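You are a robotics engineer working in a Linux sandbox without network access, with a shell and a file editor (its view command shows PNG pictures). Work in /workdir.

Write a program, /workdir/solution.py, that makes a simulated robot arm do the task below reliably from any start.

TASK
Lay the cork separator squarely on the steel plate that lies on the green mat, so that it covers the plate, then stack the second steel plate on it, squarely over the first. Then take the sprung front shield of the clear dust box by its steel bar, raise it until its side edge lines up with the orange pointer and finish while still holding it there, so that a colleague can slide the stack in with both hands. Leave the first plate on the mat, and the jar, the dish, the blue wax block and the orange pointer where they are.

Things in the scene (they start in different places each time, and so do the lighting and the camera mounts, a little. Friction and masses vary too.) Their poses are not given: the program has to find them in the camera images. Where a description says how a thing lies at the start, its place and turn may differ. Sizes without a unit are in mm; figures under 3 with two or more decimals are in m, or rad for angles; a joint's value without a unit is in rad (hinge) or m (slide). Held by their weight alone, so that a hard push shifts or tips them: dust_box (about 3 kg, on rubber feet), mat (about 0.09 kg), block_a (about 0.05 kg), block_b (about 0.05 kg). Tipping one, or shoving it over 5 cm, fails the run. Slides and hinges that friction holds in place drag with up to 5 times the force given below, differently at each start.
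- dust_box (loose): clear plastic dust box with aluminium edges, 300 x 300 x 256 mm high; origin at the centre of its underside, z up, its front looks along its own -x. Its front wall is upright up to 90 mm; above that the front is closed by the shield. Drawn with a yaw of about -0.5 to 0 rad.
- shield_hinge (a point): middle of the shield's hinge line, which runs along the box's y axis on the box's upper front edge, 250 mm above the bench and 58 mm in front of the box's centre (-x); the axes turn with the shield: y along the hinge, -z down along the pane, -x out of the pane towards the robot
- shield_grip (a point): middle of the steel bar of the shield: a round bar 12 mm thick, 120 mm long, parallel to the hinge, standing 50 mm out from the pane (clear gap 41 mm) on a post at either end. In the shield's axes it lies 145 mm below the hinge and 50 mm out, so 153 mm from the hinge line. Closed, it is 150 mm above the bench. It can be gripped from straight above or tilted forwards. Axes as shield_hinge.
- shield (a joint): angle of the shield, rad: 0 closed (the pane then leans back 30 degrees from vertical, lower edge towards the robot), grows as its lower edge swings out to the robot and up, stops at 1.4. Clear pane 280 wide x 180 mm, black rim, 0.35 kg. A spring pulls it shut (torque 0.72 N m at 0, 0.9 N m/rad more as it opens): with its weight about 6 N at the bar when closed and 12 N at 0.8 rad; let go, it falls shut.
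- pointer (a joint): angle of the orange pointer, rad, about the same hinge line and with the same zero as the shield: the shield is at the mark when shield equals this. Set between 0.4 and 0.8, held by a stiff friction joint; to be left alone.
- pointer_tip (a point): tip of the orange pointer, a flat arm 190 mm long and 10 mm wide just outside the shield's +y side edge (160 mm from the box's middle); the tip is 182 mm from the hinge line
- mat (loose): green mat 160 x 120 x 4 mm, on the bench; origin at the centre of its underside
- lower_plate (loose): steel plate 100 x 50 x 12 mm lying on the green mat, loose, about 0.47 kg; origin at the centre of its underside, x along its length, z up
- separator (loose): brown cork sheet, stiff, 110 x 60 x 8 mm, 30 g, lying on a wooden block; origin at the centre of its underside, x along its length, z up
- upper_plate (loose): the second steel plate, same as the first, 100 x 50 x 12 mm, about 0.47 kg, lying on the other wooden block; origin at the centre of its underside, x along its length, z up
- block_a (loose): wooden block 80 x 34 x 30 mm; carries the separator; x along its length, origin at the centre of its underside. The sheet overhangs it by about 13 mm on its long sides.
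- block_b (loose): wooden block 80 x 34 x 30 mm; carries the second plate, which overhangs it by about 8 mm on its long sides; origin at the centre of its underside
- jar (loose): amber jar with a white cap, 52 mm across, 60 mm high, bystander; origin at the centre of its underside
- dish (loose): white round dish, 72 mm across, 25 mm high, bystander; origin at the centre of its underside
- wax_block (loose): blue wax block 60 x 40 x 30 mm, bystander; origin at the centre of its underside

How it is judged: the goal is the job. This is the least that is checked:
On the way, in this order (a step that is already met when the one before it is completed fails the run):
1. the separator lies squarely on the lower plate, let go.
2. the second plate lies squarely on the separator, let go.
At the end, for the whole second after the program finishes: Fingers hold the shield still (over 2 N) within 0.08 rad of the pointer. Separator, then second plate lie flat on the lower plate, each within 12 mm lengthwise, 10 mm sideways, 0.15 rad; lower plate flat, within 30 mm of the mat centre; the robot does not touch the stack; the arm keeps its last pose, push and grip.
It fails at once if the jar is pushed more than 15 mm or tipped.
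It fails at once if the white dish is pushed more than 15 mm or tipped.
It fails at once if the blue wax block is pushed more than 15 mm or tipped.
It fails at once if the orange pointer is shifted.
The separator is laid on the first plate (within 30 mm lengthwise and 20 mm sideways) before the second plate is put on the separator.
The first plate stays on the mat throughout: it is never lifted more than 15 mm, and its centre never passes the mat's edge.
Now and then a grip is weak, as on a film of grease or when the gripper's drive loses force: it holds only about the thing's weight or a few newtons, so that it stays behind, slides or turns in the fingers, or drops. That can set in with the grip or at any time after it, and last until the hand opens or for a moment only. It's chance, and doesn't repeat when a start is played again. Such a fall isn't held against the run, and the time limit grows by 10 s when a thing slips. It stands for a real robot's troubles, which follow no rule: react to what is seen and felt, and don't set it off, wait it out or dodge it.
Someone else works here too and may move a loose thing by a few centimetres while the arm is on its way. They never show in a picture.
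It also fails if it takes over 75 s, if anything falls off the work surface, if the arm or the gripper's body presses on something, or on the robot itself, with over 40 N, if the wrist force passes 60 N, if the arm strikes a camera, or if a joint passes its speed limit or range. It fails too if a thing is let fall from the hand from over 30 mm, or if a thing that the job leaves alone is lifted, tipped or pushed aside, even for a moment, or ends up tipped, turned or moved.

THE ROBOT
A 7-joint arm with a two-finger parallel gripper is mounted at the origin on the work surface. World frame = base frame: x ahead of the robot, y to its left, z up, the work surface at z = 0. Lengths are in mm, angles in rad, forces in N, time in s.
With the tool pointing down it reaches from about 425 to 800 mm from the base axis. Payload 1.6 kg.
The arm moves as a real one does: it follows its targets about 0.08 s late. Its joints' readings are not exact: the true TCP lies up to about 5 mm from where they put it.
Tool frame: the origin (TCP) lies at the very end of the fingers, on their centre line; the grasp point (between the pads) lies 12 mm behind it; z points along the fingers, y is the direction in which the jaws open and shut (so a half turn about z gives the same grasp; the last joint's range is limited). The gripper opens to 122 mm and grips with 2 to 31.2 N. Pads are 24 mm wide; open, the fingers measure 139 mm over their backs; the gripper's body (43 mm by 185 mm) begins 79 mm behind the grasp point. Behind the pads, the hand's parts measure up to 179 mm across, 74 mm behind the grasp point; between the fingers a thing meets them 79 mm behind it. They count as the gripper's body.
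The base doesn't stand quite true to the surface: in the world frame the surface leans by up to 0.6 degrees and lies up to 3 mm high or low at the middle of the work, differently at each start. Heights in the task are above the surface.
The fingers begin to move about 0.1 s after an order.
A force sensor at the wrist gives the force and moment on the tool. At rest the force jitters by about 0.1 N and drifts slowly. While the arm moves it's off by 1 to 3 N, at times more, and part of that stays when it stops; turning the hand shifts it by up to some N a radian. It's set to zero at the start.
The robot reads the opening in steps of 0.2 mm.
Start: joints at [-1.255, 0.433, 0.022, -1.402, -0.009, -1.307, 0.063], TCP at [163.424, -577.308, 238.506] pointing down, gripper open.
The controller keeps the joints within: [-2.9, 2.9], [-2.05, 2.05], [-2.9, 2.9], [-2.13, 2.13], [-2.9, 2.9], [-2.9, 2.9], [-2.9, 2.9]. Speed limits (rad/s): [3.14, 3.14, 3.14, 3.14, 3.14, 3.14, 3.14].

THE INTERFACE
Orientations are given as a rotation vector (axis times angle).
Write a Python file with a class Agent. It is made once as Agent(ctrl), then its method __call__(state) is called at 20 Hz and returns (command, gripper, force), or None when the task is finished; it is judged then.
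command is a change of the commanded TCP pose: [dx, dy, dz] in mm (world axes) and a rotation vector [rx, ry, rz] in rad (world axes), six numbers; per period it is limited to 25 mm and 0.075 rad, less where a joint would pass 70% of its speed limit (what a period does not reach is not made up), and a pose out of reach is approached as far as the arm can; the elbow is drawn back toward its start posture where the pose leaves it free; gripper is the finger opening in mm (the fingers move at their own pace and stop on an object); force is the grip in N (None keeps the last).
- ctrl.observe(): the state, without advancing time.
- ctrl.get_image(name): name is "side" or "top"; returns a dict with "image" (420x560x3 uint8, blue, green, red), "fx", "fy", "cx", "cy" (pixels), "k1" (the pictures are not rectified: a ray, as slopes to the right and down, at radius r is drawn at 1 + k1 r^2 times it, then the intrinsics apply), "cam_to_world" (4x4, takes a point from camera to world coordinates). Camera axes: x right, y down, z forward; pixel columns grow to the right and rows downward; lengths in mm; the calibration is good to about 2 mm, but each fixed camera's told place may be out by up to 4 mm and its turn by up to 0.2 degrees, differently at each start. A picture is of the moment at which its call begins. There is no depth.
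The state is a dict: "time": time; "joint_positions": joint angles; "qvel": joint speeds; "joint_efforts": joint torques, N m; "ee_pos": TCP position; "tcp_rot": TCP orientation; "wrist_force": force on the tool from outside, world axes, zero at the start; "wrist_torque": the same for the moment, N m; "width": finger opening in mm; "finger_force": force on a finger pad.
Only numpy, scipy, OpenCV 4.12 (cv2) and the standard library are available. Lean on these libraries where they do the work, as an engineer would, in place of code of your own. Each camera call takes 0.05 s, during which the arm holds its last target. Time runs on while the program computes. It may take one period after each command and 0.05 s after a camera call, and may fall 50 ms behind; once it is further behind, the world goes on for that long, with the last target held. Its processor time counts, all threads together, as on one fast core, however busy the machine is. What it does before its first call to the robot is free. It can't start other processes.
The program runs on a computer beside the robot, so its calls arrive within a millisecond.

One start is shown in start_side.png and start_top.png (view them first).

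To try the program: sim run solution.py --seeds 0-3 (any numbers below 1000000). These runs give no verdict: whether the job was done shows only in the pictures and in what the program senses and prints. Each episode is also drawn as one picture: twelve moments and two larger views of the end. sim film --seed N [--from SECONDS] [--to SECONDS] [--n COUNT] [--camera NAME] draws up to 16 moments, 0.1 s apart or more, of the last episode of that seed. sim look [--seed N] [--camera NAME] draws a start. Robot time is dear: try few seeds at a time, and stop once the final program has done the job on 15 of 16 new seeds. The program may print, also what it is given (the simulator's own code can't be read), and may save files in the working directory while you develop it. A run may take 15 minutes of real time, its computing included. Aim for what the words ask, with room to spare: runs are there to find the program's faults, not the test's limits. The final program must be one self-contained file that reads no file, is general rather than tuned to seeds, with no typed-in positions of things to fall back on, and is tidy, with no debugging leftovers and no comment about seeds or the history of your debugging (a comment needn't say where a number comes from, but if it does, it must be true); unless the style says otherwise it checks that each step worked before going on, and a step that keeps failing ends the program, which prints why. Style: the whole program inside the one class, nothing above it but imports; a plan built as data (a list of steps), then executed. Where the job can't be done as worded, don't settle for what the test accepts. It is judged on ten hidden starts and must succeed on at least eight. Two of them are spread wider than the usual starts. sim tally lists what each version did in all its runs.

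View /workdir/start_side.png

View /workdir/start_top.png

```bash
cd /workdir; ls -la; sim --help; which sim; nproc; python3 -V
```

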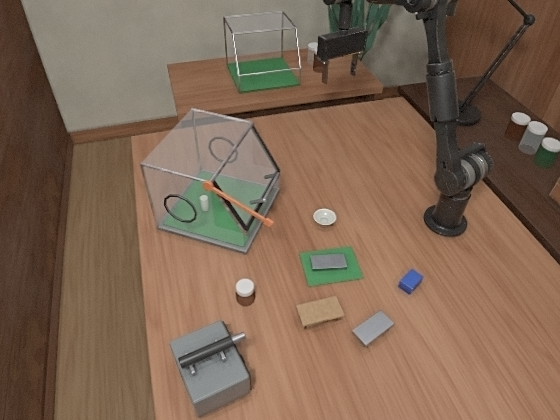

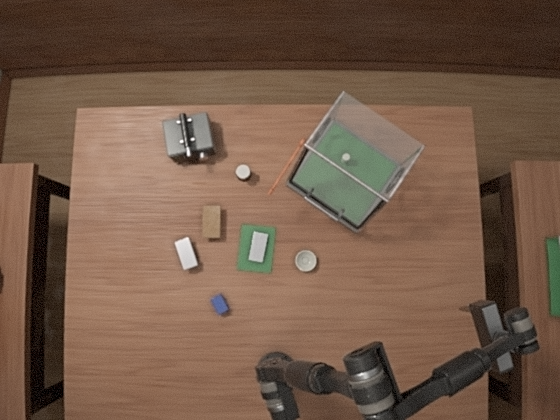

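```text
total 684
drwxr-xr-x  3 agent agent   4096 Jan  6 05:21 .
drwxr-xr-x 23 root  root    4096 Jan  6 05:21 ..
drwxr-xr-x  2 agent agent   4096 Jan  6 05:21 pics
-rw-r--r--  1 agent agent 327641 Jan  1  1970 start_side.png
-rw-r--r--  1 agent agent 360207 Jan  1  1970 start_top.png
usage: sim [-h] {run,look,film,tally} ...

positional arguments:
  {run,look,film,tally}

options:
  -h, --help            show this help message and exit
/bin/sim
4
Python 3.13.15
```

```bash
cd /workdir; for c in run look film tally; do sim $c --help; done; ls pics; python3 -c "
import cv2
for n,(x0,y0,x1,y1) in dict(side=(130,90,440,370),top=(150,80,440,330)).items():
    im=cv2.imread(f'start_{n}.png'); cv2.imwrite(f'/tmp/{n}.png',cv2.resize(im[y0:y1,x0:x1],None,fx=4,fy=4,interpolation=cv2.INTER_CUBIC))
"; python3 -c "import matplotlib"
```

View /tmp/side.png

View /tmp/top.png

```text
usage: sim run [-h] [--seeds SEEDS] [--film] program

positional arguments:
  program

options:
  -h, --help     show this help message and exit
  --seeds SEEDS
  --film
usage: sim look [-h] [--seed SEED] [--camera CAMERA]

options:
  -h, --help       show this help message and exit
  --seed SEED
  --camera CAMERA
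usage: sim film [-h] [--seed SEED] [--from START] [--to STOP] [--n N]
                [--camera CAMERA]

options:
  -h, --help       show this help message and exit
  --seed SEED
  --from START
  --to STOP
  --n N
  --camera CAMERA
usage: sim tally [-h] [program]

positional arguments:
  program

options:
  -h, --help  show this help message and exit
Traceback (most recent call last):
  File "<string>", line 1, in <module>
    import matplotlib
ModuleNotFoundError: No module named 'matplotlib'
```

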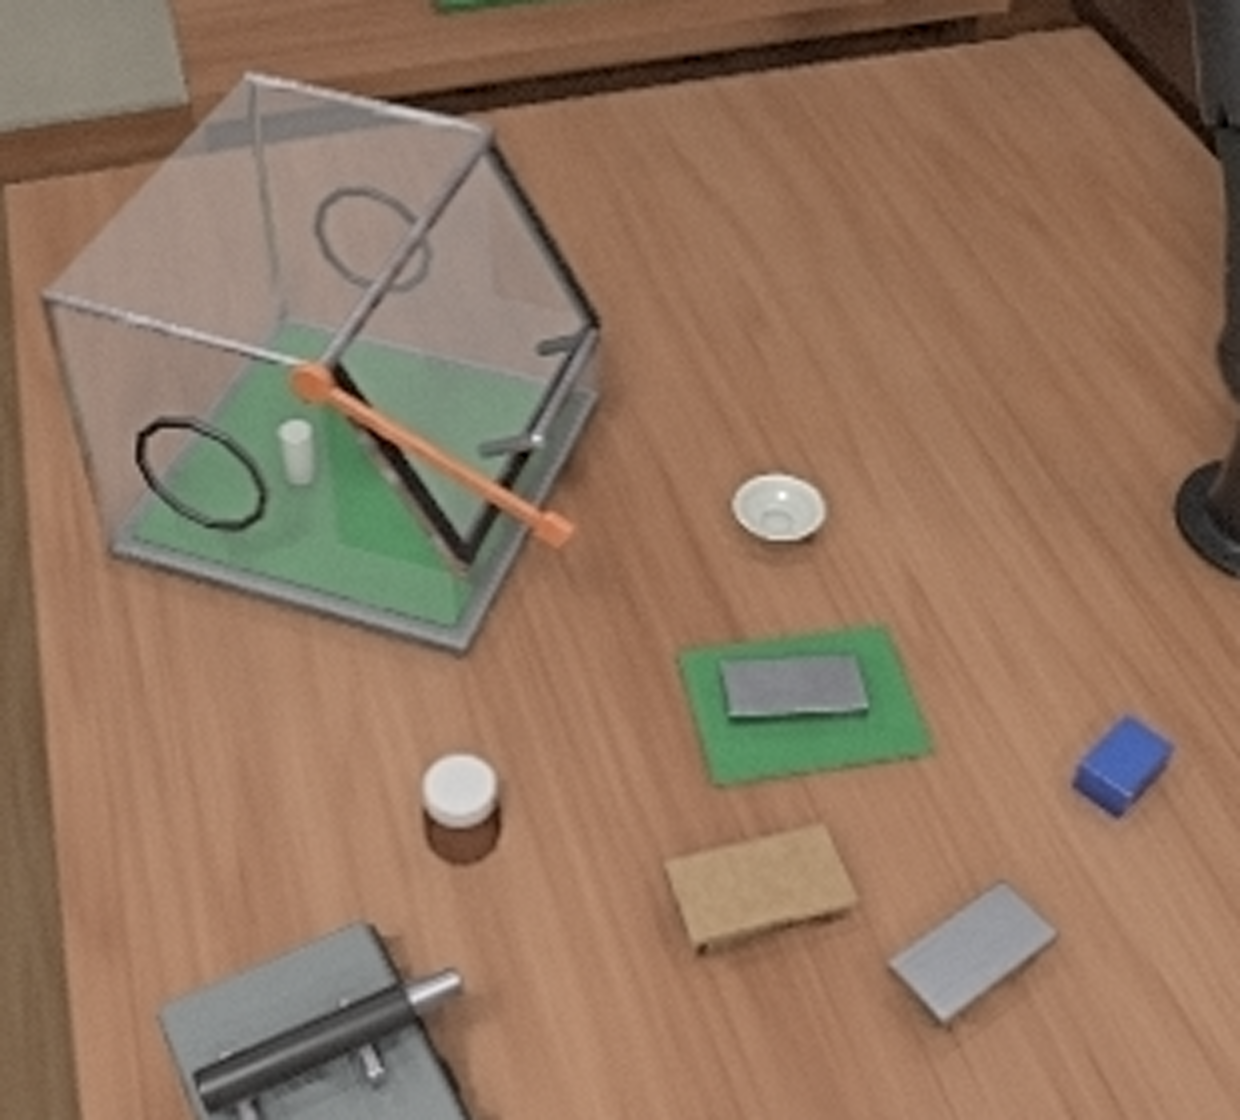

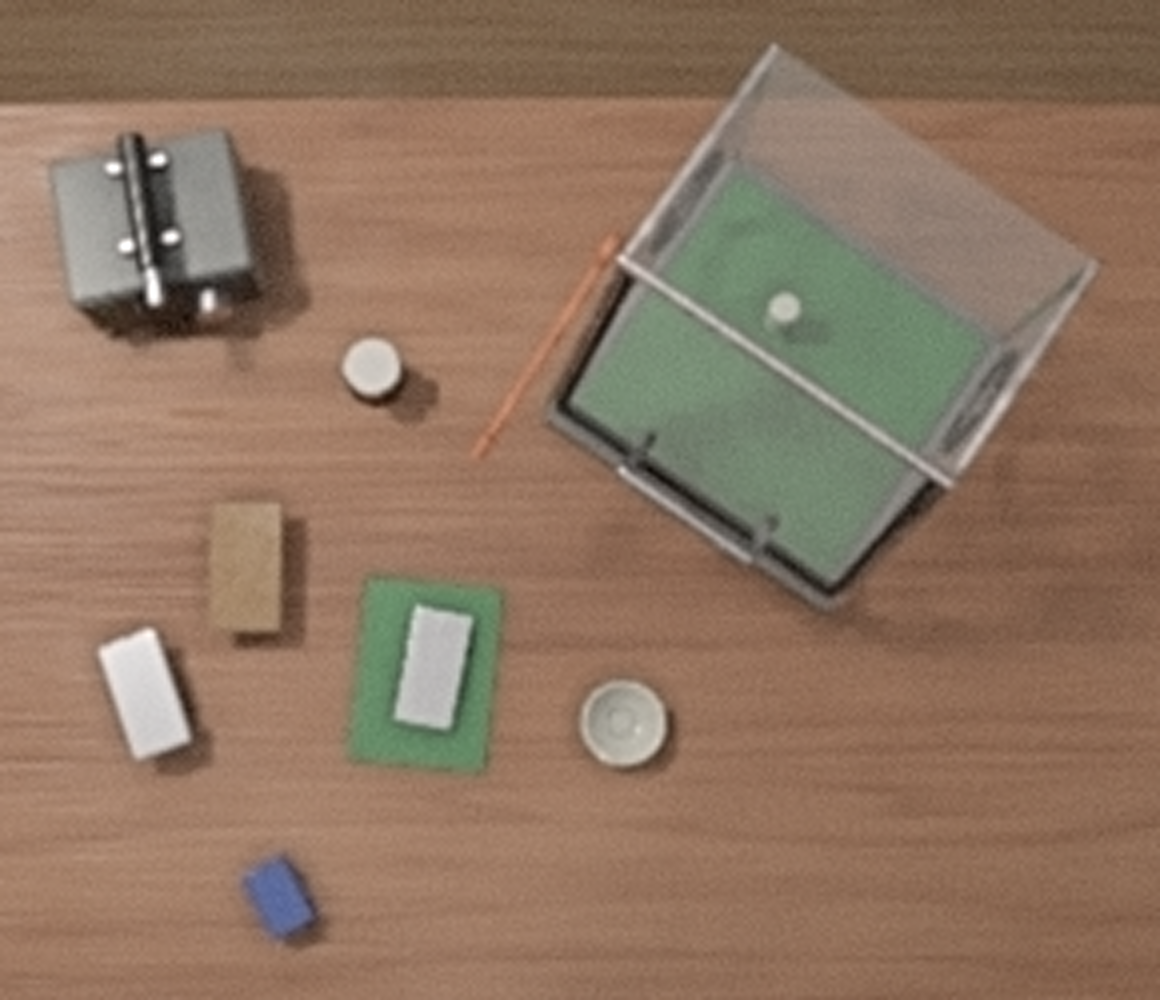

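```bash
cd /workdir; mkdir -p data; cat > cap.py <<'E'
import numpy as np, pickle, os, time
class Agent:
    def __init__(s, ctrl): s.c=ctrl
    def __call__(s, st):
        d={n:[s.c.get_image(n) for _ in range(2)] for n in ('side','top')}
        d['st']=st
        k=len(os.listdir('/workdir/data'))
        pickle.dump(d,open(f'/workdir/data/c{k:02d}_{os.getpid()}.pkl','wb'))
        print(k,st if k==0 else '')
        for n in ('side','top'): print({a:np.round(b,3).tolist() for a,b in d[n][0].items() if a!='image'})
        return None
E
time sim run cap.py --seeds 0-1; ls data pics
```

```text
seed 0: ran (1.5 s)
  peaks (forces smoothed over 0.04 s; joint_speed as a share of its limit): {'wrist_N': 0.05, 'joint_speed': 0.0}
  printed:
    0 {'time': 0.0, 'joint_positions': array([-1.25390109,  0.4331781 ,  0.02576468, -1.40945819, -0.00384857,
           -1.30411451,  0.06492553]), 'qvel': array([-2.61073079e-03, -2.93050581e-03, -1.56024382e-03, -8.45474452e-05,
            8.20677201e-04,  2.21718285e-03,  9.35605143e-04]), 'joint_efforts': array([-2.19215383e-01, -2.57506533e+01, -1.04309081e+00,  7.82155213e+00,
           -3.75342597e-01, -2.76788680e-01,  1.59373238e-02]), 'ee_pos': array([ 166.68602853, -574.05747604,  235.08625097]), 'tcp_rot': array([-2.49935554e+00,  1.88898231e+00,  4.49087749e-04]), 'wrist_force': array([0., 0., 0.]), 'wrist_torque': array([-0.00406675, -0.00263053, -0.00611704]), 'finger_force': 0.0, 'width': 121.95299999999999}
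    {'fx': 430.512, 'fy': 430.512, 'cx': 278.811, 'cy': 208.456, 'k1': -0.083, 'cam_to_world': [[-0.971, 0.159, -0.178, 778.444], [0.238, 0.695, -0.679, 743.923], [0.016, -0.702, -0.712, 975.762], [0.0, 0.0, 0.0, 1.0]]}
    {'fx': 421.296, 'fy': 421.296, 'cx': 284.473, 'cy': 205.493, 'k1': -0.127, 'cam_to_world': [[-0.006, -0.988, 0.152, 375.51], [-1.0, 0.006, 0.003, -35.135], [-0.004, -0.152, -0.988, 1452.625], [0.0, 0.0, 0.0, 1.0]]}
seed 1: ran (1.5 s)
  peaks (forces smoothed over 0.04 s; joint_speed as a share of its limit): {'wrist_N': 0.19, 'joint_speed': 0.0}
  printed:
    1 
    {'fx': 430.512, 'fy': 430.512, 'cx': 278.811, 'cy': 208.456, 'k1': -0.083, 'cam_to_world': [[-0.963, 0.199, -0.185, 785.919], [0.271, 0.684, -0.677, 764.417], [-0.008, -0.702, -0.712, 980.697], [0.0, 0.0, 0.0, 1.0]]}
    {'fx': 421.296, 'fy': 421.296, 'cx': 284.473, 'cy': 205.493, 'k1': -0.127, 'cam_to_world': [[-0.02, -0.988, 0.151, 372.432], [-1.0, 0.02, -0.001, -16.425], [-0.002, -0.151, -0.989, 1474.16], [0.0, 0.0, 0.0, 1.0]]}
2 run
data:
c00_896.pkl
c01_897.pkl

pics:

real	0m2.391s
user	0m0.012s
sys	0m0.012s
```

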